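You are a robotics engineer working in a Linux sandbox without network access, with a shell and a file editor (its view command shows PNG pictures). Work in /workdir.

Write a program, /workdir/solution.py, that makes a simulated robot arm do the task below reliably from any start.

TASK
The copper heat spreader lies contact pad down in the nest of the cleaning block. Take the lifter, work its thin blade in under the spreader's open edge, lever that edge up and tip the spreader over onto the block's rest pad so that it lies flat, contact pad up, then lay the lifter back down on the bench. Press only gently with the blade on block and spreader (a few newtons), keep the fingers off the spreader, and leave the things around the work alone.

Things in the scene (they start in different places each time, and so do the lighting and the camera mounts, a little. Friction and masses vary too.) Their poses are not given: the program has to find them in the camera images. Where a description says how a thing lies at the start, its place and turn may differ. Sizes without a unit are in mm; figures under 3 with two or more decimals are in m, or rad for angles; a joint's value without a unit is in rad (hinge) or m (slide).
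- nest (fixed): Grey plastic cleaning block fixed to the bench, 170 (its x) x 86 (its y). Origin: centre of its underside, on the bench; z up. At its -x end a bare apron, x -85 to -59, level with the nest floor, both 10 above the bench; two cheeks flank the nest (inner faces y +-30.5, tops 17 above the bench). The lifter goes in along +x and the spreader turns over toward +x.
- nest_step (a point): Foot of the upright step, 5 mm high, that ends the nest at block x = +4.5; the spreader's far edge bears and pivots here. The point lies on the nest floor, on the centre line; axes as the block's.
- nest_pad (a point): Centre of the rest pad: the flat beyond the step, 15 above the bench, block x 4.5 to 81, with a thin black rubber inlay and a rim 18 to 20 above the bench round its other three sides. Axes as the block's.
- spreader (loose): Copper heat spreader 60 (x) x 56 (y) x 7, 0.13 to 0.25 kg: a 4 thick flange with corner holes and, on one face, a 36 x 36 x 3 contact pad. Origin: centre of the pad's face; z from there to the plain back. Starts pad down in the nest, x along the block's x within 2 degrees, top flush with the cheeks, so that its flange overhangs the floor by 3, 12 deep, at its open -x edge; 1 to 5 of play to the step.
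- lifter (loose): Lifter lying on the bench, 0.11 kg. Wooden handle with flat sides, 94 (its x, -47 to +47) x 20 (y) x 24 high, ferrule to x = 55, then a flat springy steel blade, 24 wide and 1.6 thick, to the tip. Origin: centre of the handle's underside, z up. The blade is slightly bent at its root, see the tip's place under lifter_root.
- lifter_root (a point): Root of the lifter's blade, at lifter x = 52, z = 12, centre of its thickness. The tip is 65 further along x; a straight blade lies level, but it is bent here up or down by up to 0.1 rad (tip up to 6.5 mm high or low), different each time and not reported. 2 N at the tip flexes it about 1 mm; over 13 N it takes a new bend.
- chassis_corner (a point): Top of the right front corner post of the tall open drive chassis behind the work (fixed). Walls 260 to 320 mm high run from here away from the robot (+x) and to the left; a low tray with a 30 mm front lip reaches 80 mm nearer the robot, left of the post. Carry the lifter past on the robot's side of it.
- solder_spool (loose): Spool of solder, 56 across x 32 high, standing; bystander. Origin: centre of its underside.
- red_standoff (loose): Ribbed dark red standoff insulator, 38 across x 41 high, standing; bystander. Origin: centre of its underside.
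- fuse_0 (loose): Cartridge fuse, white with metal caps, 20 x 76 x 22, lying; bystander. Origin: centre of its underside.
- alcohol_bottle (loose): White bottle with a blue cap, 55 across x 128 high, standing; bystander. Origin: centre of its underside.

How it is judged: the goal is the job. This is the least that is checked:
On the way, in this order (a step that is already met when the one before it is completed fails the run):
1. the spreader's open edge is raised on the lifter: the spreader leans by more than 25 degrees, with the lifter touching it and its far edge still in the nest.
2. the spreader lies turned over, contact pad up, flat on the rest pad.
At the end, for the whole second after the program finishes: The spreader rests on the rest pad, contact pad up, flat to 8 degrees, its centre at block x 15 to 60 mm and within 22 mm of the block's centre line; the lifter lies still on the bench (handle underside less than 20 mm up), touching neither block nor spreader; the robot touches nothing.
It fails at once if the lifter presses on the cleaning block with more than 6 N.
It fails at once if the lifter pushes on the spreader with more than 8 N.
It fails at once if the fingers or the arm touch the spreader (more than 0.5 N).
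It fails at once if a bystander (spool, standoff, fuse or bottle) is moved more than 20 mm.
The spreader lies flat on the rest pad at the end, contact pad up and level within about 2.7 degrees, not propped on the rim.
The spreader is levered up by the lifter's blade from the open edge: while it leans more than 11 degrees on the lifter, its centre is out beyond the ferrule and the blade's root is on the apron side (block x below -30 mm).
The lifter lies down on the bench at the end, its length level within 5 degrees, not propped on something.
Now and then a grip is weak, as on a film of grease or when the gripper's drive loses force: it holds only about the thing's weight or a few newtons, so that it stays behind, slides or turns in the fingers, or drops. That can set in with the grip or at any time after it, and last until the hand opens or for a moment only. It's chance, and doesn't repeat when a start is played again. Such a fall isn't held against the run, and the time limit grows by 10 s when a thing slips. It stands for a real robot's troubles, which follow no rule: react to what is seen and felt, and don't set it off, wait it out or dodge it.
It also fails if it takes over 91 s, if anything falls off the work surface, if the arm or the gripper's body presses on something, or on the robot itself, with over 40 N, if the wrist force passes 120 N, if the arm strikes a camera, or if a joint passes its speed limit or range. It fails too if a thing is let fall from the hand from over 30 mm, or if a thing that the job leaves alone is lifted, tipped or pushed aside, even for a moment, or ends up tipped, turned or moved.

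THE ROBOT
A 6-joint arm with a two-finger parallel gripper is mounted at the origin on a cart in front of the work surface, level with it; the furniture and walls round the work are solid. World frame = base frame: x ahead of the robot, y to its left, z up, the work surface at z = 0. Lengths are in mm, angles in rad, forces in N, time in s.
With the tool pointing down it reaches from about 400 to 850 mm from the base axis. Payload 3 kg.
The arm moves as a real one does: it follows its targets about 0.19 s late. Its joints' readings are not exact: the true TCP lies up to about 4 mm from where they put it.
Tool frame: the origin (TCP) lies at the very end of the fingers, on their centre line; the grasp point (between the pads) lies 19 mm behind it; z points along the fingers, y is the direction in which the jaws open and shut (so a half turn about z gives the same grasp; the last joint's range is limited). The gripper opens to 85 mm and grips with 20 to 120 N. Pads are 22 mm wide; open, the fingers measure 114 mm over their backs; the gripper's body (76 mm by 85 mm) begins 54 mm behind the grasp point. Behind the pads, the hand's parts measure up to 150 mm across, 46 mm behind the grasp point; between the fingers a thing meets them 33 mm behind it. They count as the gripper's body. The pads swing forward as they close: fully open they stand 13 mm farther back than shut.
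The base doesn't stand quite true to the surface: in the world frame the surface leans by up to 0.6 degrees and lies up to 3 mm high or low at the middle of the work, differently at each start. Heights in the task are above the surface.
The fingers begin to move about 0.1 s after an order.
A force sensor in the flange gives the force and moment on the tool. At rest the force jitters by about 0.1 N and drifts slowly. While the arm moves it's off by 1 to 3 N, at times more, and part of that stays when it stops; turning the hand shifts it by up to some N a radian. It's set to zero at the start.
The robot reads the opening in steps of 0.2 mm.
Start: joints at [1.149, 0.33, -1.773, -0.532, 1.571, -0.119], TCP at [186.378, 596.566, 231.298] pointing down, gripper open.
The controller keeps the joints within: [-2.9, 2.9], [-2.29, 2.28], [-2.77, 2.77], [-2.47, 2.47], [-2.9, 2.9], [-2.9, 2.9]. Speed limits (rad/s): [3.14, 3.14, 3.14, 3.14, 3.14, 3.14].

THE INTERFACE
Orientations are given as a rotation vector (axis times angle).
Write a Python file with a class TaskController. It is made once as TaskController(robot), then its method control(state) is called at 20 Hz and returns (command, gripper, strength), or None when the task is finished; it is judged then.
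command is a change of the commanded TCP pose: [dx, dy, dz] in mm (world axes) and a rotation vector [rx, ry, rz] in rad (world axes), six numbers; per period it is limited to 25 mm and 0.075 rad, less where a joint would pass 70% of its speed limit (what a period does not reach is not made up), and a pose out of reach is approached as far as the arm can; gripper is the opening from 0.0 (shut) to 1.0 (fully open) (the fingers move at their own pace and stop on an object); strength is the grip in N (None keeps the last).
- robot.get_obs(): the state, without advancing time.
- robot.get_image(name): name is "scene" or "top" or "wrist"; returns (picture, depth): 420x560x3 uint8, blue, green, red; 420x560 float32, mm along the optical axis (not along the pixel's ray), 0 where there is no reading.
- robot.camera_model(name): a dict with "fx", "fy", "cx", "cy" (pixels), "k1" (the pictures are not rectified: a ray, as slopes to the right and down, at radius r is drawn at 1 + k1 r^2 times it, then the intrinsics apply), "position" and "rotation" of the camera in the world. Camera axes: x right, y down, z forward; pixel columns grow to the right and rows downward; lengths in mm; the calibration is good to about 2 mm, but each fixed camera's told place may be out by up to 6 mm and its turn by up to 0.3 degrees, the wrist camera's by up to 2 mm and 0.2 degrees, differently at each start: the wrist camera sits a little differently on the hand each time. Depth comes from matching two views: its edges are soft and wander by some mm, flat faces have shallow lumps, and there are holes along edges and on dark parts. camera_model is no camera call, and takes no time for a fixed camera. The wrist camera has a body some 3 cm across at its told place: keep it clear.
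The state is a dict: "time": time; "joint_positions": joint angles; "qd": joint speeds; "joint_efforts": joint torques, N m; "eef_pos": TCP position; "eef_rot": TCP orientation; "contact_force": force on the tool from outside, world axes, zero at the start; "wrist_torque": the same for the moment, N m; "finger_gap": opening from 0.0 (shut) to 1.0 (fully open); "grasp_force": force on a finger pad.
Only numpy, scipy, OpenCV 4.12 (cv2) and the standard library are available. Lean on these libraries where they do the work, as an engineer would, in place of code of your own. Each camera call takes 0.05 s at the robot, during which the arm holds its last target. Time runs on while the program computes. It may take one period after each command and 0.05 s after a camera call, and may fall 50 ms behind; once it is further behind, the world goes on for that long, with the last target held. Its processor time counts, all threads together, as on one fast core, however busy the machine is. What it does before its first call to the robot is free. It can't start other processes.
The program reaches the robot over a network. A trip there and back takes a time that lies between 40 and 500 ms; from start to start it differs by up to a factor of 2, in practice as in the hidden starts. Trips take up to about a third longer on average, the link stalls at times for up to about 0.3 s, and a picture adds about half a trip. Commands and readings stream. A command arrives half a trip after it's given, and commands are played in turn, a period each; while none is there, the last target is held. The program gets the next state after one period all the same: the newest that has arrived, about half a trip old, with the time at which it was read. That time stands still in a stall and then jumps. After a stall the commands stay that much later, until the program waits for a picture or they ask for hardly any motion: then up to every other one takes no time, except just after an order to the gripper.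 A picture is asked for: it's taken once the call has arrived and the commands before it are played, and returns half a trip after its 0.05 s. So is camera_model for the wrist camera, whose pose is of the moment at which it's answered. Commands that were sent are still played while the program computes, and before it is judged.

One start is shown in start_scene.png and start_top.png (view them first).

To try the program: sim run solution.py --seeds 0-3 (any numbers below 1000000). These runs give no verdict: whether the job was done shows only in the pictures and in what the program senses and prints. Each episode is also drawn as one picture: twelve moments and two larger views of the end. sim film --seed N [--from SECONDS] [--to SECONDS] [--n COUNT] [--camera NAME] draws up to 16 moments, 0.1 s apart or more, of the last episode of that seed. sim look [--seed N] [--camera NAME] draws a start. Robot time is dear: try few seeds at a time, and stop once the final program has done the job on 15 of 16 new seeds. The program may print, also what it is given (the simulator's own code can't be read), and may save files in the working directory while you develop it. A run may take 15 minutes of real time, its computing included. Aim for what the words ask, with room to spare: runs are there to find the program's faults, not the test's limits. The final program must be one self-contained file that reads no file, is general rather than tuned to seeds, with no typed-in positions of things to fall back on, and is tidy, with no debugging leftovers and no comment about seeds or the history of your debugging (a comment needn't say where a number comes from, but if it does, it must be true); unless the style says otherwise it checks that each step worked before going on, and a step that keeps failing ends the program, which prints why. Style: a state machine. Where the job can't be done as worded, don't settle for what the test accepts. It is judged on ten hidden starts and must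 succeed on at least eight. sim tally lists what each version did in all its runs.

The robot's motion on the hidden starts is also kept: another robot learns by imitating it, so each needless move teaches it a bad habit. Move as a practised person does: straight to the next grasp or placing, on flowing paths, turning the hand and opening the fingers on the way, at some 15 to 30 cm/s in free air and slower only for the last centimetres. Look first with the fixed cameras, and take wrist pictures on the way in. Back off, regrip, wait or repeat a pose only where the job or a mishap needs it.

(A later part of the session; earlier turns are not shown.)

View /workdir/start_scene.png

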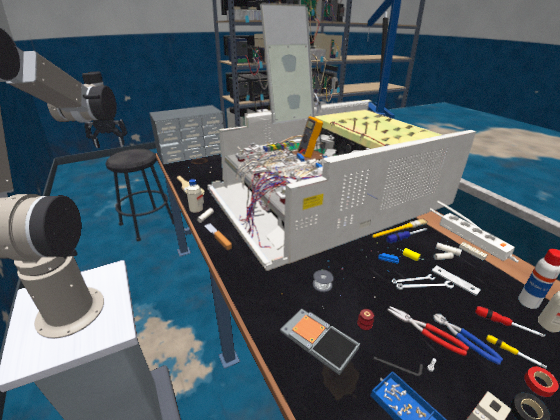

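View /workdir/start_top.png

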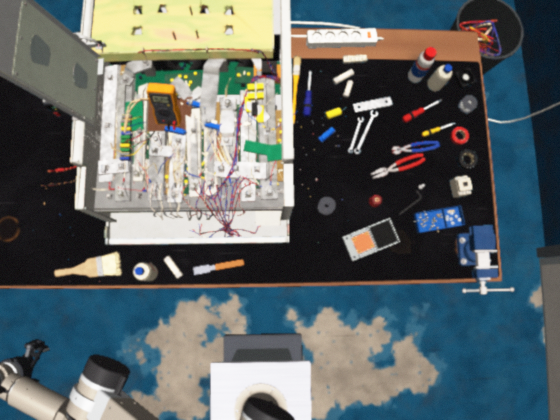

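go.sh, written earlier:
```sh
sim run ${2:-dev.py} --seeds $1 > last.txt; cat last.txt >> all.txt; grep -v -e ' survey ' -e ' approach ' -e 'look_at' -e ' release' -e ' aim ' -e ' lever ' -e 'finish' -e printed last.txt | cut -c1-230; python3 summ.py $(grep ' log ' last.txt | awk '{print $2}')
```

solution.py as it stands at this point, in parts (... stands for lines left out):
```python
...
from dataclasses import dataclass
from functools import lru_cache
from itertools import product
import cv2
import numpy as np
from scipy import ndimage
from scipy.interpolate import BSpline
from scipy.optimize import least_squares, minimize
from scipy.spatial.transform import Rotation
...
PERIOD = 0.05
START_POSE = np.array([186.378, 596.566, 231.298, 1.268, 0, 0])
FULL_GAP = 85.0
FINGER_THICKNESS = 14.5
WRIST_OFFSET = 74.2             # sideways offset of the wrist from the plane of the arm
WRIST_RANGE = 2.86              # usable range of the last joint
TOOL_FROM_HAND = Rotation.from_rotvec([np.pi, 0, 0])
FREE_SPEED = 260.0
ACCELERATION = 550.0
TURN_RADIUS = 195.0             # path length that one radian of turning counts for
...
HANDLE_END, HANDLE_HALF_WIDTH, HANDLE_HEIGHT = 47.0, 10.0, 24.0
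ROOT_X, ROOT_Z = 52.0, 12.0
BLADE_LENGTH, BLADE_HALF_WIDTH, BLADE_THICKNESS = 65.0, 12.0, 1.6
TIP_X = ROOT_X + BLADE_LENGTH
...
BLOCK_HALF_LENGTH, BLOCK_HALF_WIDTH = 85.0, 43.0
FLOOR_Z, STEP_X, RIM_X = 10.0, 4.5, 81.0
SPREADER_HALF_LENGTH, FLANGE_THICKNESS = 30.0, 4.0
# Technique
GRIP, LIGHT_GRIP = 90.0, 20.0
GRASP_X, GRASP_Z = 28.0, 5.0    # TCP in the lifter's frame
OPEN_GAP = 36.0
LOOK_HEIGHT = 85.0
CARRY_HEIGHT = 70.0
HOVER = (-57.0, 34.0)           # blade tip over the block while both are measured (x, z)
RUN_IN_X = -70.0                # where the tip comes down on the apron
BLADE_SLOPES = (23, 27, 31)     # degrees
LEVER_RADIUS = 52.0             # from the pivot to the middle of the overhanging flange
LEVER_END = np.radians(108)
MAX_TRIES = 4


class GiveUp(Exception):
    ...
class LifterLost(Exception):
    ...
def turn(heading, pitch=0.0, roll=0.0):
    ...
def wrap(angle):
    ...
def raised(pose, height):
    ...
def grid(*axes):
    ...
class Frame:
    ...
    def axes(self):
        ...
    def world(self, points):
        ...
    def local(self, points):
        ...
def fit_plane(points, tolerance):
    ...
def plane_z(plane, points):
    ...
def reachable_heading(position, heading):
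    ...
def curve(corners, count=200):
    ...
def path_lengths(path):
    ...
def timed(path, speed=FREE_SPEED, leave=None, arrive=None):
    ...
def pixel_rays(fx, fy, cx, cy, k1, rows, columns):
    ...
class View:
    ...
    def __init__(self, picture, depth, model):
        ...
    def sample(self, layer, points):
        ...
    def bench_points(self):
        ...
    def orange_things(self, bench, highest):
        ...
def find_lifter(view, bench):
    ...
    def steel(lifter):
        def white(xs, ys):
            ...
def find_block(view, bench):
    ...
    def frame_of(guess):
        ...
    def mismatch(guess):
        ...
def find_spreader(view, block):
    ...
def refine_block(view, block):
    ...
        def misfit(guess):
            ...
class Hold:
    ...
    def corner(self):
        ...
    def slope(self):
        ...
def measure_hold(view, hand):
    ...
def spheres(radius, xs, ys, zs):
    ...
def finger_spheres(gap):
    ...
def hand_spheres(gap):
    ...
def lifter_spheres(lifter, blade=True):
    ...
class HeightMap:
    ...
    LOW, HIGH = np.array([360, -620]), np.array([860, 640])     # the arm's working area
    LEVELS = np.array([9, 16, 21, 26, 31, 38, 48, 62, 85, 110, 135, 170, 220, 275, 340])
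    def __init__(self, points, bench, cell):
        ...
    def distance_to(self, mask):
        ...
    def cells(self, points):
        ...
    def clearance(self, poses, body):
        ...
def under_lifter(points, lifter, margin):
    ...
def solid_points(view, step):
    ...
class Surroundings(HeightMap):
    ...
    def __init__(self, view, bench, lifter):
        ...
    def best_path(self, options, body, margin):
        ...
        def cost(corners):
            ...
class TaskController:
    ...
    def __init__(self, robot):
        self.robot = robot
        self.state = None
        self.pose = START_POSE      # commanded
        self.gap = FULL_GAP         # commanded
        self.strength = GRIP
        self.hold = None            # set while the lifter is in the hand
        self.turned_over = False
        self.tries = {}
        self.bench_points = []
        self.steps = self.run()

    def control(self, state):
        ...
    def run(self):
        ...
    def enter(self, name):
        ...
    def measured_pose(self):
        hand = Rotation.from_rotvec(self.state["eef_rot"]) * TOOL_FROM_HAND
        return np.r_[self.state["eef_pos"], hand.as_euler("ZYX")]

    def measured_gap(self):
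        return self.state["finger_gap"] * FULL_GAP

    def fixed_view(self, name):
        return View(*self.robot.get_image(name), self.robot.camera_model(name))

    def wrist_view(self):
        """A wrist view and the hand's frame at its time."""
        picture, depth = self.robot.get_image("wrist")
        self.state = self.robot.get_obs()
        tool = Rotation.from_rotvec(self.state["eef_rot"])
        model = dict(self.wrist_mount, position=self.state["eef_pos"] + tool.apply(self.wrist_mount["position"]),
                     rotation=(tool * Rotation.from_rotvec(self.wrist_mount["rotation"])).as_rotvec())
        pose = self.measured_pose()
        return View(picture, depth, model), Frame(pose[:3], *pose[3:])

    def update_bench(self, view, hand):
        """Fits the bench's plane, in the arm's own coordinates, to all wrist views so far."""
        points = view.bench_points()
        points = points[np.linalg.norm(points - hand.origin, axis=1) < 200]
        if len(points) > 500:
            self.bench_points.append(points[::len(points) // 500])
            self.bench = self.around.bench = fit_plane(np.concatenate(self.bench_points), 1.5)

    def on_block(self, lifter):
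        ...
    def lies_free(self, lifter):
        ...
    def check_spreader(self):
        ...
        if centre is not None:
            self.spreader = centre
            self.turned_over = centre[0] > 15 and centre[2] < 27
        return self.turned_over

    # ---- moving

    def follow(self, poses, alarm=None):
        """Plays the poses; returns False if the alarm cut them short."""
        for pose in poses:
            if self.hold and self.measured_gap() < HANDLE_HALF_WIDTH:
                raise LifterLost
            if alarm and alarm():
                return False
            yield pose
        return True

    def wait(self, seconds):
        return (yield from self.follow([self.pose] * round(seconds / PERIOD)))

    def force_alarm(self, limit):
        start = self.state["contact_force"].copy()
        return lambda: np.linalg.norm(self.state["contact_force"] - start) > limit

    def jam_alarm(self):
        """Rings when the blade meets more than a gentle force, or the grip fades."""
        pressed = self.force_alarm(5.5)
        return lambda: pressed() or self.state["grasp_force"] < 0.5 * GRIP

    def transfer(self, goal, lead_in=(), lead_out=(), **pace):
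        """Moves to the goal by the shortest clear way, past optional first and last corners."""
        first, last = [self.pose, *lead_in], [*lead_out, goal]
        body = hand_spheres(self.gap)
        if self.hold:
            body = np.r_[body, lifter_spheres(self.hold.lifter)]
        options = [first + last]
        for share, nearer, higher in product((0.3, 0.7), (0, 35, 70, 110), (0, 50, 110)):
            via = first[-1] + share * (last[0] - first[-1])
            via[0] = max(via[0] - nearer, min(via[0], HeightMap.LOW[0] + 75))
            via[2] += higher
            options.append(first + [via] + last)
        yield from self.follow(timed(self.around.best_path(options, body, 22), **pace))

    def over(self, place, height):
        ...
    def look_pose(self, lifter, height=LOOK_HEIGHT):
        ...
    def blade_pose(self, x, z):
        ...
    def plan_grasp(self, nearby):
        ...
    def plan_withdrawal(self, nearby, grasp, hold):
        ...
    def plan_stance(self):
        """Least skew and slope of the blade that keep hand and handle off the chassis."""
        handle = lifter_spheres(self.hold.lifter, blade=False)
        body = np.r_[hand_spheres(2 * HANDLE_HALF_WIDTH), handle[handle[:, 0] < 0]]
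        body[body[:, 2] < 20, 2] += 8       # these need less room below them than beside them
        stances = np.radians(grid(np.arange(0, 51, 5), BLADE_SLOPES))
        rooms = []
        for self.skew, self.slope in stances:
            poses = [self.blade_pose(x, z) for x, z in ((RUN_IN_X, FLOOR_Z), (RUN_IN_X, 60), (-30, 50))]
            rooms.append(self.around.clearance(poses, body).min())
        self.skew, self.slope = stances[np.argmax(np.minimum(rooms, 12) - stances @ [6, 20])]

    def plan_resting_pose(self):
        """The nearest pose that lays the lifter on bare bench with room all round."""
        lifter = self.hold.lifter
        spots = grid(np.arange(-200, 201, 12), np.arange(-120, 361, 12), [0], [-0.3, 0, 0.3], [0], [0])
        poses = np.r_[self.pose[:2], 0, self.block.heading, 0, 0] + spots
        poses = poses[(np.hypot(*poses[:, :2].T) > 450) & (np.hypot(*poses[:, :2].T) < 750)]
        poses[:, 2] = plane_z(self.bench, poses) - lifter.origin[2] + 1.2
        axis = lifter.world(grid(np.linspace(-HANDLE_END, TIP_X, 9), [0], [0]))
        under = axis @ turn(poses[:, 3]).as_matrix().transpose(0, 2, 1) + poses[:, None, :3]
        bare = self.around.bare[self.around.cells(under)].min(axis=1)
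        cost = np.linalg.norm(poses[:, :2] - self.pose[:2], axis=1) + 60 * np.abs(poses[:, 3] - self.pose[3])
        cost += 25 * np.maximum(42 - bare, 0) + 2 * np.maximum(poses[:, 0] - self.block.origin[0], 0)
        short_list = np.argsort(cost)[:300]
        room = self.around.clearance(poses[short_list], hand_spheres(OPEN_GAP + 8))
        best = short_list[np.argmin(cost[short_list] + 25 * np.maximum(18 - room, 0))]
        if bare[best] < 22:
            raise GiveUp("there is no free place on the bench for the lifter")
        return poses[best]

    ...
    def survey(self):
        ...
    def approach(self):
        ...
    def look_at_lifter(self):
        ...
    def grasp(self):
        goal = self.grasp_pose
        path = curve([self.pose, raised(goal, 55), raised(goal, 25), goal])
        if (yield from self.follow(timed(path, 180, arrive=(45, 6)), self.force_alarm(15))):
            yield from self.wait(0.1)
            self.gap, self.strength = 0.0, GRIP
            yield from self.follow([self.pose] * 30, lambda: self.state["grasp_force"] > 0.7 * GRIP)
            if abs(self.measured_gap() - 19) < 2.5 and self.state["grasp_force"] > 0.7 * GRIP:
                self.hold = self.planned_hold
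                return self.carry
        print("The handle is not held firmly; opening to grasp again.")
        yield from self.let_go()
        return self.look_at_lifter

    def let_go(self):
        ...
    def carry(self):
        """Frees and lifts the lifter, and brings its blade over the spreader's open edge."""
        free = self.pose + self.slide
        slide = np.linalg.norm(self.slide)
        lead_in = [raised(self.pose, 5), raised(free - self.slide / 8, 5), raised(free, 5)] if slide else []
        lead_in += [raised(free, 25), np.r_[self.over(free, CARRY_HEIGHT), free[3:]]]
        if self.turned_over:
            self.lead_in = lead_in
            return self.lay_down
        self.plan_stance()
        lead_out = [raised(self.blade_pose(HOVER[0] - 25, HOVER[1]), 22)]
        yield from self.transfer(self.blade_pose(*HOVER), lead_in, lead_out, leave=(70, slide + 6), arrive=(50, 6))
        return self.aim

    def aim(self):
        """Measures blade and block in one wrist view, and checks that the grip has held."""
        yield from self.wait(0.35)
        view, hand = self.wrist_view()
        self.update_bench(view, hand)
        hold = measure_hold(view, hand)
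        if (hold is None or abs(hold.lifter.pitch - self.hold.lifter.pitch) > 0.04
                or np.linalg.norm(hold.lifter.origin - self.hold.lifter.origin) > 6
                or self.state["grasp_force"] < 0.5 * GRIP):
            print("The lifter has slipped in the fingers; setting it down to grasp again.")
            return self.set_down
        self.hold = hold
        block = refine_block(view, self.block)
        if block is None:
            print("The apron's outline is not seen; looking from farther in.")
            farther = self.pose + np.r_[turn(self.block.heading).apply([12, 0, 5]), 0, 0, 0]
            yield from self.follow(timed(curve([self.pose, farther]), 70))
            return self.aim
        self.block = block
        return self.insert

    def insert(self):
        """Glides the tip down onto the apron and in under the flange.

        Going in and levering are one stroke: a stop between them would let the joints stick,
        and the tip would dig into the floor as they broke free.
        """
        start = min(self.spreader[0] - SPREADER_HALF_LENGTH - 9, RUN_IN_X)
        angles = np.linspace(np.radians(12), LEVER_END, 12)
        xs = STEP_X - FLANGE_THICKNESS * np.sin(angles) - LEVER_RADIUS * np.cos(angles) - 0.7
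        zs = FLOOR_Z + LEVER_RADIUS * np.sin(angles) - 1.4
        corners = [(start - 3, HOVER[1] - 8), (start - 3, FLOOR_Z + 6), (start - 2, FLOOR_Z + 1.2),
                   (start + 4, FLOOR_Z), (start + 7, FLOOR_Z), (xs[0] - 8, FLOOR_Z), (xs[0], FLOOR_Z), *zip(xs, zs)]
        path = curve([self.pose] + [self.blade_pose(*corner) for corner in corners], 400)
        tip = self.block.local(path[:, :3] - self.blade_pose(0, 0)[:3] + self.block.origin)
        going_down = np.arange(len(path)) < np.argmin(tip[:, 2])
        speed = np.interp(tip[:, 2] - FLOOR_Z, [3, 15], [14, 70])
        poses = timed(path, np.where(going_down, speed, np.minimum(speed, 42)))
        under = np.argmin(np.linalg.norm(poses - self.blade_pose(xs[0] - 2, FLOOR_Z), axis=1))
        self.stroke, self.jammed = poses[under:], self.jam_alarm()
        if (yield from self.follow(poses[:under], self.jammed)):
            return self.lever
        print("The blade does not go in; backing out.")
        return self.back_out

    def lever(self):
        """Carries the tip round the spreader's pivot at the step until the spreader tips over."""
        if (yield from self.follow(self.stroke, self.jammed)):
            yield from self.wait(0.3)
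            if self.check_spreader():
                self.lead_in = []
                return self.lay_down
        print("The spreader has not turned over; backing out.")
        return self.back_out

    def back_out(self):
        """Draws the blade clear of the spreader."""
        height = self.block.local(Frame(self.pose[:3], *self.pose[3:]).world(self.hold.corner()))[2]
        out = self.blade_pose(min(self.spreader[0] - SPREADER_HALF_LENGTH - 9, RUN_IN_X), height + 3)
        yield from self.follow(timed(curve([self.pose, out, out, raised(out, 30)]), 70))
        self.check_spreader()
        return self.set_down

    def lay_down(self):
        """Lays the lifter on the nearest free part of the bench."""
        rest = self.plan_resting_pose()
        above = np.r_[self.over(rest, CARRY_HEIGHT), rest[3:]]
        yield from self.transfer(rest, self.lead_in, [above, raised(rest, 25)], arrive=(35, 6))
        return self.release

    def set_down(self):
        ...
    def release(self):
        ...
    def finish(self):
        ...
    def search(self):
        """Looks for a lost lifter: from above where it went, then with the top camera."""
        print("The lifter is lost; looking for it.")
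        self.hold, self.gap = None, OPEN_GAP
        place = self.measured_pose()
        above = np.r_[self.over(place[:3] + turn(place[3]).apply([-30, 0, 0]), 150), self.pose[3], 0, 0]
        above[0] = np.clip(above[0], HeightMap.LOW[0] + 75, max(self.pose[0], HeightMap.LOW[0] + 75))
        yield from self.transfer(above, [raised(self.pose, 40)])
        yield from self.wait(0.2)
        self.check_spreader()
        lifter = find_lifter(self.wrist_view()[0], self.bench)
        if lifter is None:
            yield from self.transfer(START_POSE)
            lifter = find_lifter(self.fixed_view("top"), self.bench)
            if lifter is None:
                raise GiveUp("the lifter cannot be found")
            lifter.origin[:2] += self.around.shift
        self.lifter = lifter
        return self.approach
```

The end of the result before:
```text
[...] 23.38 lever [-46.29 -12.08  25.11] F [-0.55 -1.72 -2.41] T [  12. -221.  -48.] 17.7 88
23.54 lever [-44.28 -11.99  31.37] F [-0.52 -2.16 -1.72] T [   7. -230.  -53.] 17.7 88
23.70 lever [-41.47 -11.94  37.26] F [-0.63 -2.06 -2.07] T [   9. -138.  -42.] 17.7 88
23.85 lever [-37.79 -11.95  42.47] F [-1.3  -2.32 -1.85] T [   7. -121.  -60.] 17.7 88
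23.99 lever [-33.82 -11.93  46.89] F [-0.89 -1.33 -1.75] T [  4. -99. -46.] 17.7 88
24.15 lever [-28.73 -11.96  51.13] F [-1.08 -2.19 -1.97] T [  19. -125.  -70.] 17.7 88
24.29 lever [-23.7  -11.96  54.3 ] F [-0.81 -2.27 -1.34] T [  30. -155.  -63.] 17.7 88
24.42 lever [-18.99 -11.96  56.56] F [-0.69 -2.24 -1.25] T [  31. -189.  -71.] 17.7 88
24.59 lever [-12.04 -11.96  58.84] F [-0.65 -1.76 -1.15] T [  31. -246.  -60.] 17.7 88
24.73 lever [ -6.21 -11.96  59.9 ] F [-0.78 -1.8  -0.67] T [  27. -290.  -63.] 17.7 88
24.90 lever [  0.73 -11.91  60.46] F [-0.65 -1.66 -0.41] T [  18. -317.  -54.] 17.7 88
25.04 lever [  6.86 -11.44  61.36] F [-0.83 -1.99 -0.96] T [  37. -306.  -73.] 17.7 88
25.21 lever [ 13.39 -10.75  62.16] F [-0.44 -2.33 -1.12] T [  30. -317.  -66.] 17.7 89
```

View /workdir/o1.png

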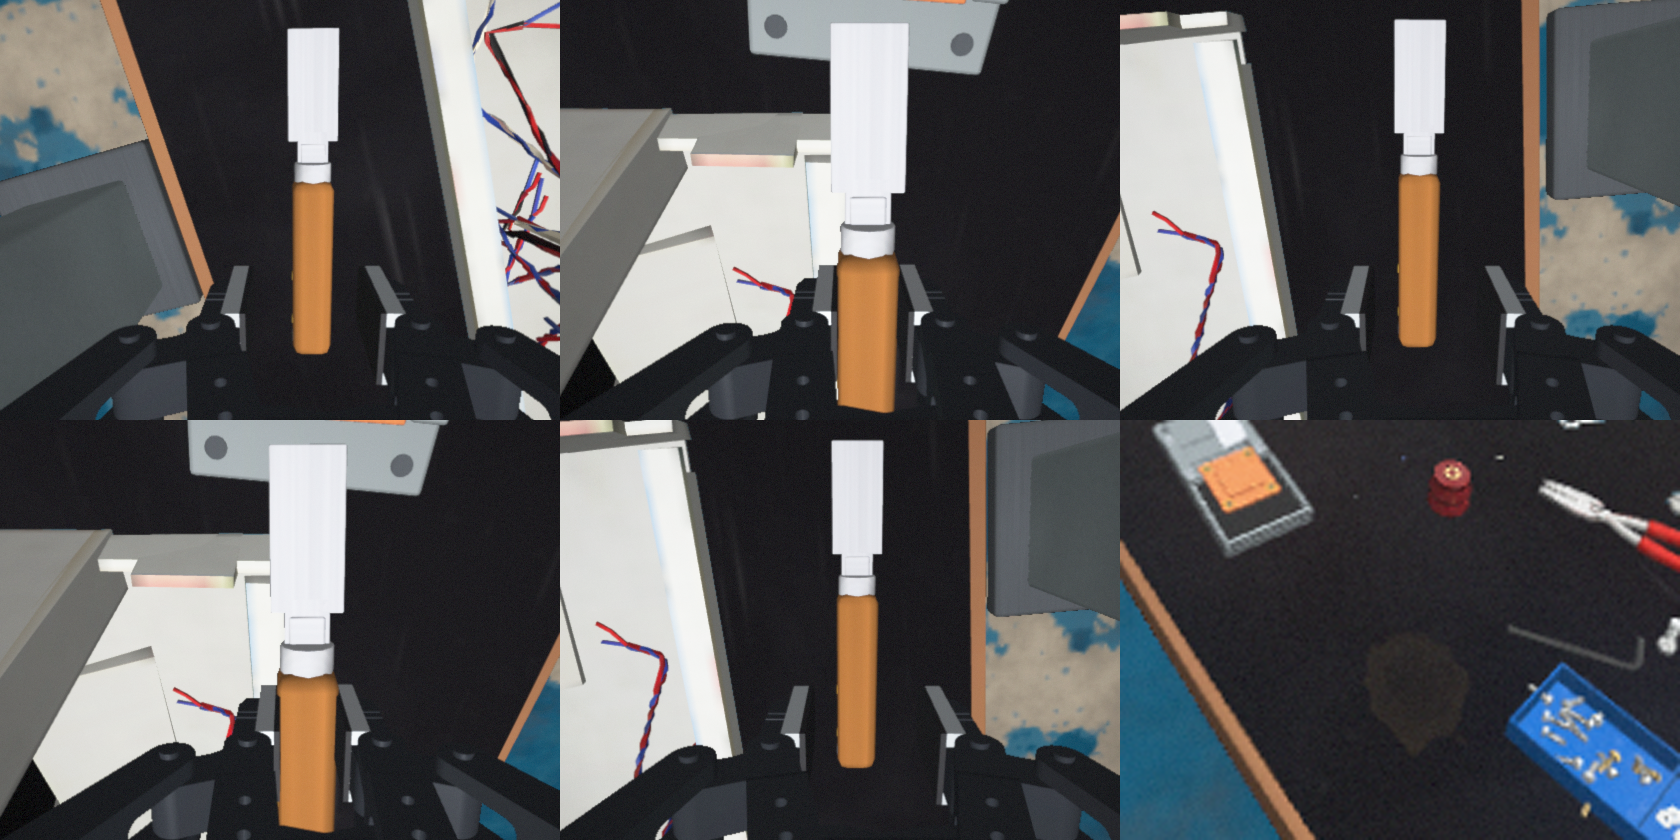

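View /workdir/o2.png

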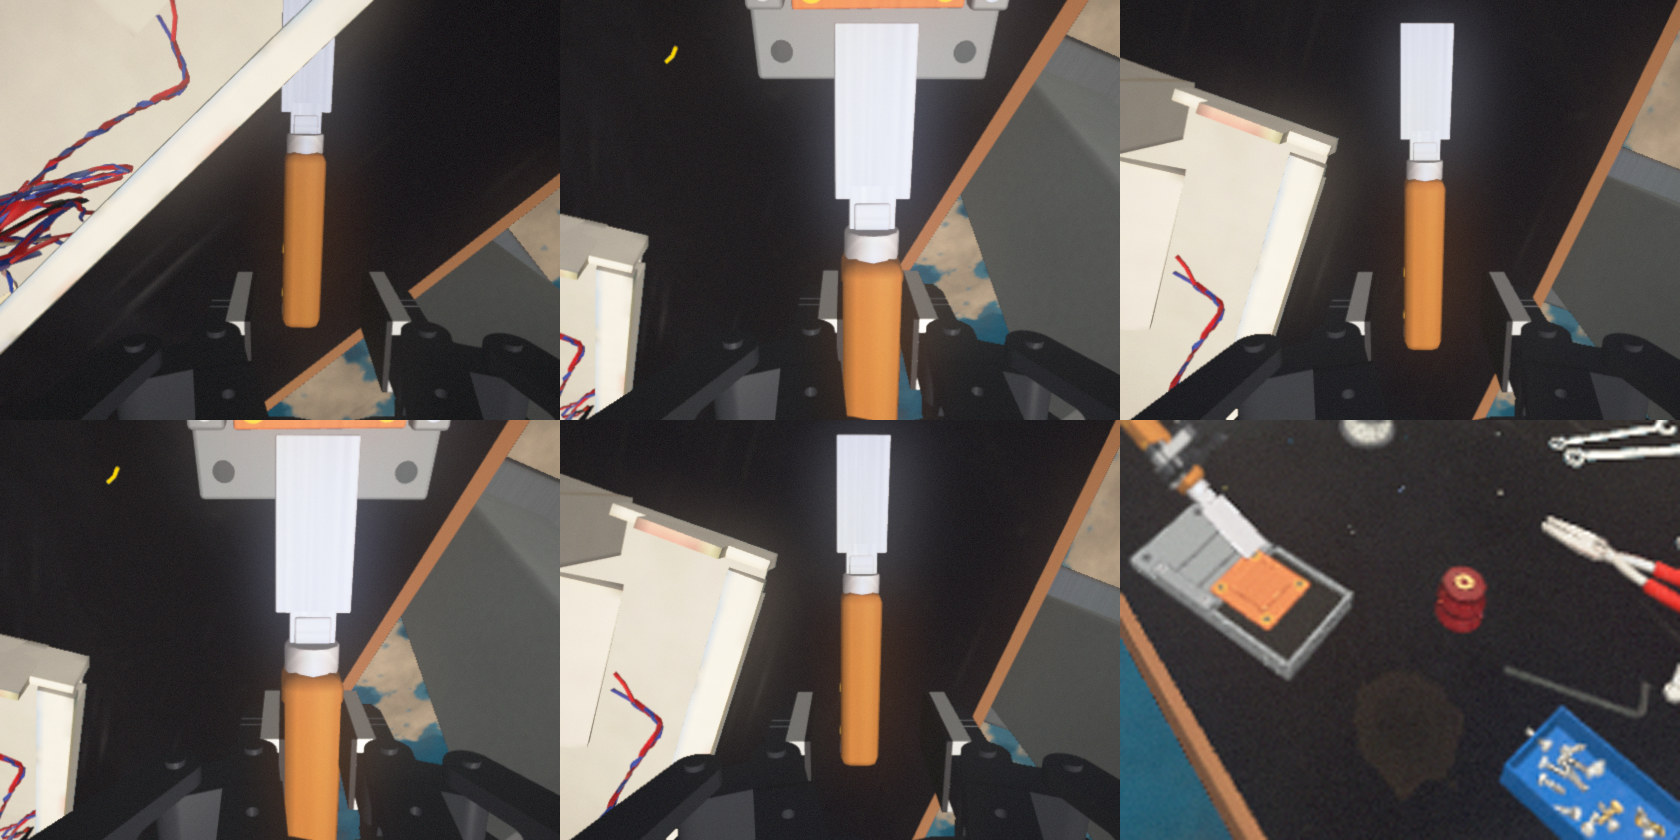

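```bash
cd /workdir; cat > stic.py <<'E'
import pickle,glob,numpy as np
from solution import *
np.set_printoptions(precision=4,suppress=True,linewidth=200,sign=' ')
def ik(P):
    P=np.atleast_2d(P);R=(turn(*P[:,3:].T)*TOOL_FROM_HAND).as_matrix();z=R[:,:,2];W=P[:,:3]-226.9*z
    r=np.hypot(W[:,0],W[:,1]);q1=np.arctan2(W[:,1],W[:,0])-np.arcsin(74.19/r);rad=np.sqrt(r*r-74.19**2)
    zr=z[:,0]*np.cos(q1)+z[:,1]*np.sin(q1);zy=-z[:,0]*np.sin(q1)+z[:,1]*np.cos(q1)
    a4=np.arctan2(-z[:,2],zr);q5=np.arccos(-zy)
    u=rad-232.02*np.sin(a4);v=W[:,2]-275.52-232.02*np.cos(a4)
    q3=-np.arccos(np.clip((u*u+v*v-361.9**2-314.84**2)/(2*361.9*314.84),-1,1))
    q2=np.arctan2(u,v)-np.arctan2(314.84*np.sin(-q3),361.9+314.84*np.cos(q3))
    return np.c_[q1,q2,q3,a4-q2+q3,q5]
def sim(Qc,c,tau,lag=.09,dt=.01,u0=None):
    t=np.arange(0,len(Qc)*.05,dt);r=np.stack([np.interp(t,np.arange(len(Qc))*.05,x) for x in Qc.T],-1)
    from scipy.signal import lfilter
    a=dt/(lag+dt)
    for _ in range(2): r=r[0]+lfilter([a],[1,a-1],r-r[0],axis=0)
    q=r[0].copy();I=np.zeros_like(q) if u0 is None else u0*c;o=[]
    for x in r:
        u=x-q+I;q=q+(u-np.clip(u,-c,c))*.4;I=I+(x-q)*dt/tau;o.append(q)
    return t,np.array(o),r
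if __name__=='__main__':
  for k in '4184_600 4185_399 3966_410 4024_676 4153_527 3886_450 3965_366 3942_387'.split():
    log,_,_=pickle.load(open(f'data/r{k}.pkl','rb'))
    idx=[i for i,l in enumerate(log) if l[2] in('insert','lever')];L=log[idx[0]:idx[-1]]
    Qc=ik(np.array([l[1] for l in L]));Qm=np.array([l[0]['joint_positions'][:5] for l in L]);tm=np.array([l[0]['time'] for l in L]);tm-=tm[0]
    Qc=np.r_[Qm[:1]*0+ik(log[idx[0]-1][1]),Qc]
    def res(x):
        t,q,_=sim(Qc,x[:5]*1e-3,x[5],x[6],u0=np.clip(x[8:],-1,1));return ((np.stack([np.interp(tm-x[7],t,y) for y in q.T],-1)-Qm)*1e3)[15:].ravel()
    f=least_squares(res,np.r_[[4]*5,.2,.09,.3,[0]*5],loss='soft_l1',diff_step=1e-2,max_nfev=25);print(k,f.x[:8],f.fun.std(),np.abs(Qc[0]-Qm[0]).max())
E
python3 stic.py
```

```text
4184_600 [ 4.0404  9.7401  4.1727  1.2958  3.5081  0.1665  0.105   0.6556] 2.825025558282074 0.004308497320651361
4185_399 [ 5.4679  6.1865  5.3572  5.3037  3.5578  0.2186  0.0946  1.0999] 1.2810052824827827 0.00999552301596518
3966_410 [ 5.9156  5.8601  5.4474  5.265   4.5225  0.2067  0.0836  0.6905] 0.22569017679686068 0.0036544188973626213
4024_676 [ 5.9432  5.9105  2.9085  5.426   4.5432  0.2137  0.0845  0.9142] 0.738393787731764 0.02289864962779542
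4153_527 [ 4.526   5.1323  4.3646  4.3609  3.7006  0.2467  0.086   0.8114] 0.199612284128765 0.005331635051291417
3886_450 [ 5.025   5.0374  5.1598  4.3253  2.9561  0.2759  0.0965  0.8038] 0.7564508045905536 0.005334055960925066
3965_366 [ 5.5993  5.5924  3.5147  4.7598  1.0161  0.2443  0.0833  0.7197] 2.81855036875145 0.00427388118548655
3942_387 [ 3.9287  4.3853  4.0173  9.6189  3.8947  0.1485  0.0799  0.7211] 2.4746093713478565 0.007966375662850966
scipy/optimize/_lsq/least_squares.py:235: RuntimeWarning: overflow encountered in square
  z = (f / f_scale) ** 2
/workdir/stic.py:20: RuntimeWarning: invalid value encountered in subtract
  u=x-q+I;q=q+(u-np.clip(u,-c,c))*.4;I=I+(x-q)*dt/tau;o.append(q)
```

```bash
cd /workdir; cat > opt.py <<'E'
from stic import *
np.set_printoptions(precision=2)
rng=np.random.default_rng(0)
C=[]
for i in range(60):
    c=TaskController(None);c.block=Frame(np.array([rng.uniform(465,610),rng.uniform(-435,-195),0]),np.radians(rng.uniform(-97,-66)))
    c.hold=Hold(Frame(np.array([-28.,0,-5]),0.),rng.uniform(-.1,.1));c.slope=np.radians(23);c.skew=np.radians(35) if c.block.origin[0]>560 and c.block.origin[1]>-280 else 0
    c.edge=rng.uniform(-60.5,-56.5);c.c=rng.uniform(4.2,6,5)*1e-3;C.append(c)
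def fk(Q):
    a2=Q[:,1];a3=a2-Q[:,2];a4=a3+Q[:,3];return a2
def ev(design):
    out=[]
    for c in C:
        h=Hold(c.hold.lifter,0.);keep=c.hold;c.hold=h;p0=raised(c.blade_pose(-100,34),40);p1=raised(c.blade_pose(-82,34),22);p2=c.blade_pose(*HOVER);c.hold=keep
        pre=timed(curve([p0,p1,p2]),arrive=(50,6));pre=np.r_[pre,[p2]*18]
        corners,sp=design(c.edge)
        path=curve([p2]+[c.blade_pose(*k) for k in corners],400)
        tip=c.block.local(path[:,:3]-c.blade_pose(0,0)[:3]+c.block.origin)
        P=timed(path,sp(tip,c.edge));Q=ik(np.r_[pre,P,[P[-1]]*8]);t,q,r=sim(Q,c.c,.23);n=len(pre)*5+90;q=q[n::2];r=r[n::2]
        # tip position by forward kinematics (last joint ideal)
        def tipof(q):
            a2=q[:,1];a3=a2-q[:,2];a4=a3+q[:,3];rad=361.9*np.sin(a2)+314.84*np.sin(a3)+232.02*np.sin(a4);z=275.52+361.9*np.cos(a2)+314.84*np.cos(a3)+232.02*np.cos(a4)
            F=Rotation.from_euler('ZYZ',np.c_[q[:,0],a4,q[:,4]-np.pi/2]);return Rotation.from_euler('Z',q[:,0]).apply(np.c_[rad,rad*0+74.19,z]),F
        W0,F0=tipof(Q[-1:]);T0=Frame(P[-1,:3],*P[-1,3:]).world(c.hold.corner());v=F0.inv().apply(T0-W0)[0]
        def wt(q):
            W,F=tipof(q);return c.block.local(W+F.apply(v))
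        ref=np.stack([np.interp(t,np.arange(len(Q))*.05,x) for x in np.r_[pre,P,[P[-1]]*8].T],-1)
        from scipy.signal import lfilter
        for _ in range(2): ref=ref[0]+lfilter([.1],[1,-.9],ref-ref[0],axis=0)
        ref=ref[n::2];T=c.block.local(ref[:,:3]+turn(*ref[:,3:].T).apply(c.hold.corner()))+wt(q)-wt(r)
        low=T[:,2]<16;e=low&(np.abs(T[:,0]+.6-c.edge)<1);aft=T[:,0]>c.edge+2;top=(T[:,0]>-35)&(T[:,0]<0)&(T[:,2]>40);rr=np.hypot(T[top,0]+.2,T[top,2]-8.6)
        out.append([T[:,2].min(),T[aft,2].min(),T[e,2].max() if e.any() else np.nan,rr.min(),rr.max(),len(P)*.05])
    o=np.array(out);return 'minz %.2f (p10 %.2f) after %.2f | edge max %.2f (p90 %.2f) | r %.1f..%.1f | T %.1f'%(o[:,0].min(),np.percentile(o[:,0],10),o[:,1].min(),np.nanmax(o[:,2]),np.nanpercentile(o[:,2],90),o[:,3].min(),o[:,4].max(),o[:,5].mean())
an=np.linspace(np.radians(12),LEVER_END,12);xs=4.5-4*np.sin(an)-52*np.cos(an)-.7;zs=10+52*np.sin(an)-1.4
def mk(v):
    def sp(tip,e):
        dn=np.arange(len(tip))<np.argmin(tip[:,2]);s=np.interp(tip[:,2]-10,[3,15],[v,70]);return np.where(dn,s,np.minimum(s,42))
    return sp
def A(v): return lambda e:([(-73,26),(-73,16),(-72,11.2),(-66,10),(-63,10),(xs[0]-8,10),(xs[0],10),*zip(xs,zs)],mk(v))
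def mk2(v,v2):
    def sp(tip,e):
        dn=np.arange(len(tip))<np.argmin(tip[:,2]);d=np.hypot(tip[:,0]-e,tip[:,2]-10)
        return np.where(dn,np.interp(d,[3,10,25],[v,v2,70]),np.interp(d,[3,12,25],[v,v2,42]))
    return sp
def G(v,v2,back,h,z0,rise): return lambda e:([(e-back,26),(e-back,z0+h+4),(e-back+1,z0+h),(e-3,z0+.2),(e-1,z0),(e+2,z0),(e+4,z0+rise*2),(xs[0]-.5,z0+rise*(xs[0]-e-2)),*zip(xs,zs)],mk2(v,v2))
if __name__=='__main__':
  for n,d in [('A14',A(14)),('A7',A(7))]+[(str(a),G(*a)) for a in [(7,14,13,1.5,10,0),(7,14,13,1.5,10,.25),(7,14,13,3,10,.25),(7,14,13,5,10,.25),(7,14,17,3,10,.25),(7,14,17,1.5,10,.25),(5,14,13,3,10,.25),(7,14,9,3,10,.25),(7,14,13,3,10,.5)]]: print(n,ev(d))
E
time python3 opt.py
```

```text
A14 minz 7.92 (p10 8.01) after 7.92 | edge max 10.60 (p90 10.40) | r 50.7..55.9 | T 5.1
A7 minz 8.45 (p10 8.59) after 8.66 | edge max 10.13 (p90 10.04) | r 50.8..56.0 | T 7.2
(7, 14, 13, 1.5, 10, 0) minz 8.10 (p10 8.46) after 8.10 | edge max 11.11 (p90 10.40) | r 50.8..56.0 | T 6.1
(7, 14, 13, 1.5, 10, 0.25) minz 8.33 (p10 8.51) after 8.33 | edge max 11.11 (p90 10.40) | r 50.8..55.9 | T 6.0
(7, 14, 13, 3, 10, 0.25) minz 8.35 (p10 9.04) after 8.35 | edge max 11.13 (p90 11.06) | r 50.8..56.0 | T 6.0
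(7, 14, 13, 5, 10, 0.25) minz 8.48 (p10 9.29) after 8.48 | edge max 11.24 (p90 11.10) | r 50.8..55.9 | T 5.9
(7, 14, 17, 3, 10, 0.25) minz 8.34 (p10 9.09) after 8.34 | edge max 11.06 (p90 10.28) | r 50.8..55.9 | T 6.0
(7, 14, 17, 1.5, 10, 0.25) minz 8.38 (p10 8.50) after 8.40 | edge max 10.29 (p90 10.18) | r 50.8..55.9 | T 6.1
(5, 14, 13, 3, 10, 0.25) minz 8.52 (p10 9.10) after 8.52 | edge max 10.97 (p90 10.89) | r 50.8..55.9 | T 6.6
(7, 14, 9, 3, 10, 0.25) minz 8.43 (p10 8.68) after 8.47 | edge max 11.22 (p90 11.09) | r 50.8..55.9 | T 5.9
(7, 14, 13, 3, 10, 0.5) minz 8.33 (p10 9.03) after 8.33 | edge max 11.13 (p90 11.06) | r 50.8..55.9 | T 5.9

real	0m8.789s
user	0m8.899s
sys	0m0.468s
```

```bash
cd /workdir; cat > opt2.py <<'E'
import opt,re
from opt import *
from multiprocessing import Pool
def D(p):
    back,h,flat,rise,v,vin,vout,lead=p
    def sp(tip,e):
        dn=np.arange(len(tip))<np.argmin(tip[:,2]);z=tip[:,2]-10
        inn=np.interp(z,[h+1,h+13],[vin,70]);out=np.interp(z,[lead,lead+8],[vout,42])
        run=np.interp(tip[:,0]-e,[-6,-3,2,5],[vin,v,v,vout])
        return np.where(z>h+1,np.where(dn,inn,np.maximum(out,vout)),run)
    return lambda e:([(e-back,26),(e-back,10+h+5),(e-back+1,10+h),(e-flat,10),(e,10),(e+3,10),(xs[0],10+rise*(xs[0]-e-3)),*zip(xs,zs)],sp)
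def f(p):
    try: s=ev(D(p))
    except Exception as e: return 99,''
    n=[float(x) for x in re.findall(r'-?\d+\.\d+',s)]
    return n[3]-min(n[0],n[2]-.4)+.25*n[-1],s
lo=np.array([10,0,2,0,5,6,5,1]);hi=np.array([17,4,8,.6,14,20,20,8])
rng=np.random.default_rng(1);m=(lo+hi)/2;sd=(hi-lo)/3
with Pool(4) as P:
  for g in range(7):
    X=np.clip(m+sd*rng.normal(size=(64,8)),lo,hi);r=P.map(f,X);k=np.argsort([x[0] for x in r])[:10];m=X[k].mean(0);sd=X[k].std(0)*1.1+.01
    print(X[k[0]],r[k[0]])
print(m,f(m))
E
OMP_NUM_THREADS=1 python3 opt2.py
```

```text
[ 16.26   0.66   2.     0.45   5.91  11.48   6.61   6.96] (3.715000000000001, 'minz 8.19 (p10 8.40) after 8.54 | edge max 10.08 (p90 10.06) | r 50.8..55.9 | T 7.1')
[ 15.33   0.33   3.77   0.34   7.51   8.83   7.98   1.88] (3.589999999999999, 'minz 8.05 (p10 8.22) after 8.52 | edge max 10.09 (p90 10.05) | r 50.7..55.9 | T 6.2')
[ 17.     0.33   2.     0.48   5.24   9.28  10.07   4.01] (3.554999999999999, 'minz 8.16 (p10 8.34) after 8.55 | edge max 10.03 (p90 10.02) | r 50.7..55.9 | T 6.7')
[ 17.     0.19   2.79   0.21   6.72   7.13  10.07   1.75] (3.4799999999999995, 'minz 8.23 (p10 8.39) after 8.64 | edge max 10.01 (p90 10.01) | r 50.7..56.0 | T 6.8')
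[ 17.     0.72   5.07   0.23  10.62   9.09   7.31   1.15] (3.5100000000000007, 'minz 8.28 (p10 8.45) after 8.51 | edge max 10.07 (p90 10.04) | r 50.8..56.0 | T 6.2')
[ 16.28   0.81   6.42   0.19   9.09   9.03   6.36   1.  ] (3.4500000000000015, 'minz 8.24 (p10 8.38) after 8.62 | edge max 10.07 (p90 10.04) | r 50.7..56.0 | T 6.4')
[ 16.49   0.7    5.     0.16   7.19   8.92   5.8    1.13] (3.45, 'minz 8.29 (p10 8.44) after 8.72 | edge max 10.04 (p90 10.02) | r 50.7..56.0 | T 6.8')
[ 16.5    0.66   5.49   0.21   8.2    8.76   6.8    1.22] (3.495000000000001, 'minz 8.24 (p10 8.41) after 8.58 | edge max 10.05 (p90 10.03) | r 50.8..55.9 | T 6.5')
```

```bash
cd /workdir; python3 - <<'E'
s=open('solution.py').read()
def R(a,b):
    global s
    assert s.count(a)==1,(s.count(a),a)
    s=s.replace(a,b)
def B(a,b,new):
    global s
    i=s.index(a);j=s.index(b,i) if b else len(s);s=s[:i]+new+s[j:]
R("RUN_IN_X = -70.0                # where the tip comes down on the apron\n",
  "RUN_IN = 14.0                   # the tip comes down this far before the spreader's edge\nSKIM_Z = FLOOR_Z + 0.5          # joint friction makes the tip sag, so it is aimed high\nSKIM_SPEED = 8.0\n")
R("((RUN_IN_X, FLOOR_Z), (RUN_IN_X, 60), (-30, 50))","((run_in, FLOOR_Z), (run_in, 60), (-30, 50))")
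R("        rooms = []\n","        run_in, rooms = self.open_edge() - RUN_IN, []\n")
B("    def follow(self","    def wait(self",'''    def follow(self, poses, alarm=None):
        """Plays the poses; returns False if the alarm cut them short."""
        for index, pose in enumerate(poses):
            if self.hold and self.measured_gap() < HANDLE_HALF_WIDTH:
                self.lost_at = self.measured_pose()
                yield from self.brake(poses[index:])
                raise LifterLost
            if alarm and alarm():
                yield from self.brake(poses[index:])
                return False
            yield pose
        return True

    def brake(self, ahead):
        """Comes to a stop along the poses ahead; a slow move stops at once."""
        ahead = np.vstack([self.pose, *ahead])
        if path_lengths(ahead[:2])[-1] > 3:
            for tick in np.cumsum(np.linspace(0.85, 0.1, 6)):
                yield np.array([np.interp(tick, np.arange(len(ahead)), column) for column in ahead.T])

''')
B("    def jam_alarm(self","    def transfer(self","")
R("lead_out=(), **pace):","lead_out=(), alarm=None, **pace):")
R("        yield from self.follow(timed(self.around.best_path(options, body, 22), **pace))","        return (yield from self.follow(timed(self.around.best_path(options, body, 22), **pace), alarm))")
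R('''    def fixed_view(self''','''    def grip_faded(self):
        return self.state["grasp_force"] < 0.65 * GRIP

    def open_edge(self):
        """Block x of the spreader's open edge when it lies in the nest."""
        return min(self.spreader[0] - SPREADER_HALF_LENGTH, STEP_X - 2 * SPREADER_HALF_LENGTH)

    def fixed_view(self''')
R('''    def update_bench(self''','''    def hold_is_unchanged(self, view, hand):
        """Measures the lifter in the hand; False if it has slid or turned."""
        hold = measure_hold(view, hand)
        if (hold is None or abs(hold.lifter.pitch - self.hold.lifter.pitch) > 0.05
                or np.linalg.norm(hold.lifter.origin - self.hold.lifter.origin) > 6):
            print("The lifter has slipped in the fingers.")
            return False
        self.hold = hold
        return True

    def update_bench(self''')
R('''lambda: self.state["grasp_force"] > 0.7 * GRIP)
            if abs(self.measured_gap() - 19) < 2.5 and self.state["grasp_force"] > 0.7 * GRIP:''','''lambda: not self.grip_faded())
            if abs(self.measured_gap() - 19) < 2.5 and not self.grip_faded():''')
R('''        yield from self.transfer(self.blade_pose(*HOVER), lead_in, lead_out, leave=(70, slide + 6), arrive=(50, 6))
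        return self.aim
''','''        arrived = yield from self.transfer(self.blade_pose(*HOVER), lead_in, lead_out, self.grip_faded,
                                           leave=(70, slide + 6), arrive=(50, 6))
        return self.aim if arrived else self.renew_grip

    def renew_grip(self):
        """Chooses how to put down a lifter whose grip has faded."""
        print("The grip has faded; putting the lifter down to grasp it again.")
        height = self.pose[2] - self.grasp_pose[2]
        if height < 15:
            yield from self.follow(timed(curve([self.pose, raised(self.pose, 0.5 - height)]), 45))
            return self.release
        yield from self.wait(0.15)
        self.lead_in = [raised(self.pose, 15)]
        return self.lay_down if self.hold_is_unchanged(*self.wrist_view()) else self.set_down
''')
B("        hold = measure_hold(view, hand)\n        if (hold is None or abs(hold.lifter.pitch - self.hold.lifter.pitch) > 0.04","        block = refine_block",'''        if not self.hold_is_unchanged(view, hand):
            return self.set_down
        if self.grip_faded():
            return self.renew_grip
''')
B("    def insert(self):","    def lay_down(self):",'''    def insert(self):
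        """Brings the tip down to the apron and skims it in under the flange."""
        poses, under = self.plan_stroke()
        self.stroke, self.jammed = poses[under:], self.force_alarm(5.5)
        if (yield from self.follow(poses[:under], lambda: self.jammed() or self.grip_faded())):
            return self.lever
        print("The blade meets resistance or the grip has faded.")
        return self.back_out

    def lever(self):
        """Carries the tip round the spreader's pivot at the step until the spreader tips over."""
        if (yield from self.follow(self.stroke, self.jammed)):
            yield from self.wait(0.1)
            seated = self.hold_is_unchanged(*self.wrist_view())
            if self.check_spreader():
                self.lead_in = []
                return self.lay_down if seated else self.set_down
        print("The spreader has not turned over.")
        return self.back_out

    def back_out(self):
        """Draws the blade clear of the spreader, to start again with a new grip."""
        height = self.block.local(Frame(self.pose[:3], *self.pose[3:]).world(self.hold.corner()))[2]
        out = self.blade_pose(self.open_edge() - RUN_IN, height + 3)
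        yield from self.follow(timed(curve([self.pose, out, out, raised(out, 30)]), 70))
        self.check_spreader()
        return self.set_down

''')
R('''    def plan_resting_pose(self):''','''    def plan_stroke(self):
        """Poses that take the tip in and round the pivot, and the index at which it is in.

        It is one stroke: at a stop the joints would stick, and the tip would dig into the floor
        as they broke free.
        """
        edge = self.open_edge()
        angles = np.linspace(np.radians(12), LEVER_END, 12)
        xs = STEP_X - FLANGE_THICKNESS * np.sin(angles) - LEVER_RADIUS * np.cos(angles)
        zs = FLOOR_Z + LEVER_RADIUS * np.sin(angles)
        # The tip's upper corner bears on the flange; the path is that of its lower corner.
        arc = np.c_[xs, zs] - BLADE_THICKNESS * np.array([np.sin(self.slope), np.cos(self.slope)])
        corners = [(edge - RUN_IN, HOVER[1] - 8), (edge - RUN_IN, SKIM_Z + 6), (edge - RUN_IN + 1, SKIM_Z + 0.7),
                   (edge - 5, SKIM_Z), (edge, SKIM_Z), (edge + 3, SKIM_Z), (arc[0, 0], SKIM_Z + 1.2), *arc]
        path = curve([self.pose] + [self.blade_pose(*corner) for corner in corners], 400)
        height = path[:, 2] - self.blade_pose(edge, SKIM_Z)[2]
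        going_down = np.arange(len(path)) < np.argmin(height)
        poses = timed(path, np.where(going_down, np.interp(height, [1.7, 14], [SKIM_SPEED, 70]),
                                     np.interp(height, [1.7, 10], [SKIM_SPEED, 42])))
        return poses, np.argmin(np.linalg.norm(poses - self.blade_pose(edge + 4, SKIM_Z), axis=1))

    def plan_resting_pose(self):''')
R('''        place = self.measured_pose()
        above = np.r_[self.over(place[:3] + turn(place[3]).apply([-30, 0, 0]), 150)''','''        place = self.measured_pose() if self.lost_at is None else self.lost_at
        self.lost_at = None
        above = np.r_[self.over(place[:3] + turn(place[3]).apply([-30, 0, 0]), 150)''')
R("        self.turned_over = False\n","        self.lost_at = None         # where the hand was when the lifter left it\n        self.turned_over = False\n")
open('solution.py','w').write(s)
E
bash go.sh 30-37
```

```text
seed 30: ran (21.66 s, 0.32 s of it while the program computed)
  peaks (forces smoothed over 0.04 s; joint_speed as a share of its limit): {'wrist_N': 8.69, 'joint_speed': 0.61}
    5.1 grasp [451.64  -5.07  77.97  -1.79] hold [-28.  -0.  -5.] slide [0. 0.] shift [9.67 0.92] lifter [464.77  11.46   0.24] -1.78
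    6.8 carry [458.91 -15.87   5.55  -1.78] 
    9.4 insert [ 557.41 -184.33   69.53   -1.36] stance [ 0. 23.] hold [-29.5    0.01  -5.54] 0.006 bend -0.055 block [ 585.97 -322.28    2.97] moved [-1.06  0.26 -3.5 ] -0.2 [-27.09   1.08  17.  ]
    16.1 lay_down [ 572.23 -257.34   91.36   -1.36] [25.82  1.01 19.46]
    Done: the spreader lies turned over on the rest pad and the lifter on the bench.
    log 3805_331
seed 31: ran (23.57 s, 0.37 s of it while the program computed)
  peaks (forces smoothed over 0.04 s; joint_speed as a share of its limit): {'wrist_N': 8.92, 'joint_speed': 0.56}
    4.9 grasp [457.27  34.29  81.46   2.41] hold [-28.  -0.  -5.] slide [ 0. -0.] shift [-2.44 -0.8 ] lifter [466.69  22.76   2.41] 2.44
    6.7 carry [445.17  40.77   7.02   2.44] 
    11.4 insert [ 541.87 -186.64   66.9    -1.43] stance [ 0. 23.] hold [-27.3   -1.41  -4.51] 0.009 bend 0.032 block [ 561.56 -333.33    2.04] moved [-0.36 -6.77 -1.79] 0.0 [-27.08  -0.55  17.  ]
    18.1 lay_down [ 553.09 -264.76   88.34   -1.43] [22.78  0.08 18.54]
    Done: the spreader lies turned over on the rest pad and the lifter on the bench.
    log 3805_354
seed 32: ran (21.76 s, 0.33 s of it while the program computed)
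  peaks (forces smoothed over 0.04 s; joint_speed as a share of its limit): {'wrist_N': 16.4, 'joint_speed': 0.46}
    5.0 grasp [503.68   8.95  90.58  -1.25] hold [-12.   0.  -5.] slide [-3.  0.] shift [  4.26 -16.57] lifter [502.95   7.58   4.92] -1.28
    6.9 carry [502.59  -5.01  10.04  -1.28] 
    9.4 insert [ 514.2  -178.16   76.2    -1.51] stance [ 0. 23.] hold [-15.43   0.23  -5.65] 0.004 bend -0.071 block [ 523.04 -334.29    4.89] moved [-1.03 -0.37 -1.99] -0.2 [-27.19   0.85  17.  ]
    16.1 lay_down [ 518.07 -255.62  100.06   -1.51] [25.66  1.67 20.66]
    Done: the spreader lies turned over on the rest pad and the lifter on the bench.
    log 4117_313
seed 33: ran (24.03 s, 0.33 s of it while the program computed)
  peaks (forces smoothed over 0.04 s; joint_speed as a share of its limit): {'wrist_N': 10.98, 'joint_speed': 0.4}
    5.2 grasp [432.72  39.81  89.88   1.56] hold [-28.  -0.  -5.] slide [-0. -0.] shift [6.66 2.27] lifter [439.22  26.1    3.44] 1.56
    7.1 carry [439.5   54.13   8.28   1.56] 
    11.3 insert [ 507.69 -145.02   68.31   -1.54] stance [ 0. 23.] hold [-26.99  -0.1   -5.5 ] 0.006 bend -0.055 block [ 510.63 -293.74    2.72] moved [-0.96 -7.42 -2.52] -0.3 [-27.79  -0.02  17.  ]
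    18.1 lay_down [ 509.24 -225.1    92.19   -1.55] [24.64 -0.23 20.22]
    Done: the spreader lies turned over on the rest pad and the lifter on the bench.
    log 4358_570
seed 34: ran (22.65 s, 0.28 s of it while the program computed)
  peaks (forces smoothed over 0.04 s; joint_speed as a share of its limit): {'wrist_N': 9.22, 'joint_speed': 0.42}
    5.1 grasp [495.71  45.62  82.12  -1.02] hold [-20.  -0.  -5.] slide [-21.   0.] shift [5.56 5.32] lifter [492.86  64.55   0.61] -1.03
    7.0 carry [503.09  47.4    5.73  -1.03] 
    9.6 insert [448.02 -66.24  67.57  -1.34] stance [ 0. 23.] hold [-21.11   0.87  -5.4 ] -0.001 bend 0.020 block [ 483.06 -213.03    0.66] moved [ 0.42 -2.17 -0.72] 0.4 [-28.33   0.38  17.  ]
    16.6 lay_down [ 464.43 -140.88   90.14   -1.33] [24.62  1.4  19.68]
    Done: the spreader lies turned over on the rest pad and the lifter on the bench.
    log 4304_504
seed 35: ran (22.26 s, 0.24 s of it while the program computed)
  peaks (forces smoothed over 0.04 s; joint_speed as a share of its limit): {'wrist_N': 7.95, 'joint_speed': 0.63}
    4.4 grasp [484.94  97.44  90.11   0.67] hold [-28.  -0.  -5.] slide [-48.   0.] shift [ 7.11 -2.35] lifter [479.59  85.15   2.74] 0.67
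    6.1 carry [501.51 102.54   7.88   0.67] 
    9.9 insert [ 468.23 -204.82   65.17   -1.18] stance [ 0. 23.] hold [-28.81  -0.3   -5.25] 0.006 bend -0.065 block [ 520.4  -336.15    1.58] moved [-2.08 -0.8  -0.53] 0.1 [-30.55  -1.04  17.  ]
    16.9 lay_down [ 494.78 -274.15   90.27   -1.17] [22.78 -1.95 19.99]
    Done: the spreader lies turned over on the rest pad and the lifter on the bench.
    log 4219_488
seed 36: ran (22.36 s, 0.33 s of it while the program computed)
  peaks (forces smoothed over 0.04 s; joint_speed as a share of its limit): {'wrist_N': 11.77, 'joint_speed': 0.41}
    4.6 grasp [460.05  50.78  83.33   1.15] hold [-28.  -0.  -5.] slide [-0. -0.] shift [6.76 3.46] lifter [460.33  39.67   4.05] 1.16
    6.4 carry [471.48  65.36   9.02   1.16] 
    10.1 insert [ 488.09 -111.47   67.83   -1.46] stance [ 0. 23.] hold [-27.58  -0.77  -5.22] 0.011 bend -0.075 block [ 500.75 -255.04    4.29] moved [-2.51 -3.04 -0.47] -0.1 [-27.42   0.15  17.  ]
    16.8 lay_down [ 494.27 -187.24   93.86   -1.46] [24.03  0.87 19.87]
    Done: the spreader lies turned over on the rest pad and the lifter on the bench.
    log 4061_470
seed 37: ran (24.42 s, 0.32 s of it while the program computed)
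  peaks (forces smoothed over 0.04 s; joint_speed as a share of its limit): {'wrist_N': 7.55, 'joint_speed': 0.54}
    5.8 grasp [ 493.34 -129.78   89.42    1.7 ] hold [-28.  -0.  -5.] slide [ 0. -0.] shift [-0.43 -2.75] lifter [ 494.94 -148.4     1.77] 1.66
    7.7 carry [ 492.31 -120.46    6.41    1.66] 
    11.8 insert [ 545.65 -183.19   67.28   -1.3 ] stance [ 0. 23.] hold [-27.56   0.54  -4.66] 0.008 bend 0.061 block [ 583.65 -321.83    3.05] moved [ 0.64 -2.33 -1.16] -0.3 [-28.89   0.13  17.  ]
    18.7 lay_down [ 565.32 -255.49   88.64   -1.31] [25.17  0.33 20.34]
    Done: the spreader lies turned over on the rest pad and the lifter on the bench.
    log 4319_192
seed 30 drawn, picture: /workdir/pics/film_29_30.png
seed 31 drawn, picture: /workdir/pics/film_29_31.png
seed 32 drawn, picture: /workdir/pics/film_29_32.png
seed 33 drawn, picture: /workdir/pics/film_29_33.png
seed 34 drawn, picture: /workdir/pics/film_29_34.png
seed 35 drawn, picture: /workdir/pics/film_29_35.png
seed 36 drawn, picture: /workdir/pics/film_29_36.png
seed 37 drawn, picture: /workdir/pics/film_29_37.png
8 run
3805_331 minz 9.05 edge z 10.48..10.70 Fz+ 1.1 Fx- -1.7 My 0.13 r 51.5..55.4
3805_354 minz 9.34 edge z 10.49..10.77 Fz+ 3.4 Fx- -2.5 My 0.18 r 51.3..55.6
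4117_313 minz 10.48 edge z 10.48..10.98 Fz+ 0.5 Fx- -1.9 My 0.14 r 51.3..55.3
4358_570 minz 9.94 edge z 10.46..10.66 Fz+ 0.7 Fx- -1.9 My 0.14 r 51.3..55.0
4304_504 minz 9.63 edge z 10.50..10.66 Fz+ 1.2 Fx- -1.1 My 0.13 r 51.5..53.7
4219_488 minz 9.05 edge z 10.50..10.78 Fz+ 2.1 Fx- -1.6 My 0.11 r 52.1..54.7
4061_470 minz 9.43 edge z 10.49..10.65 Fz+ 1.6 Fx- -1.6 My 0.09 r 51.3..55.0
4319_192 minz 9.19 edge z 10.51..10.65 Fz+ 2.6 Fx- -1.0 My 0.12 r 51.3..55.3
```

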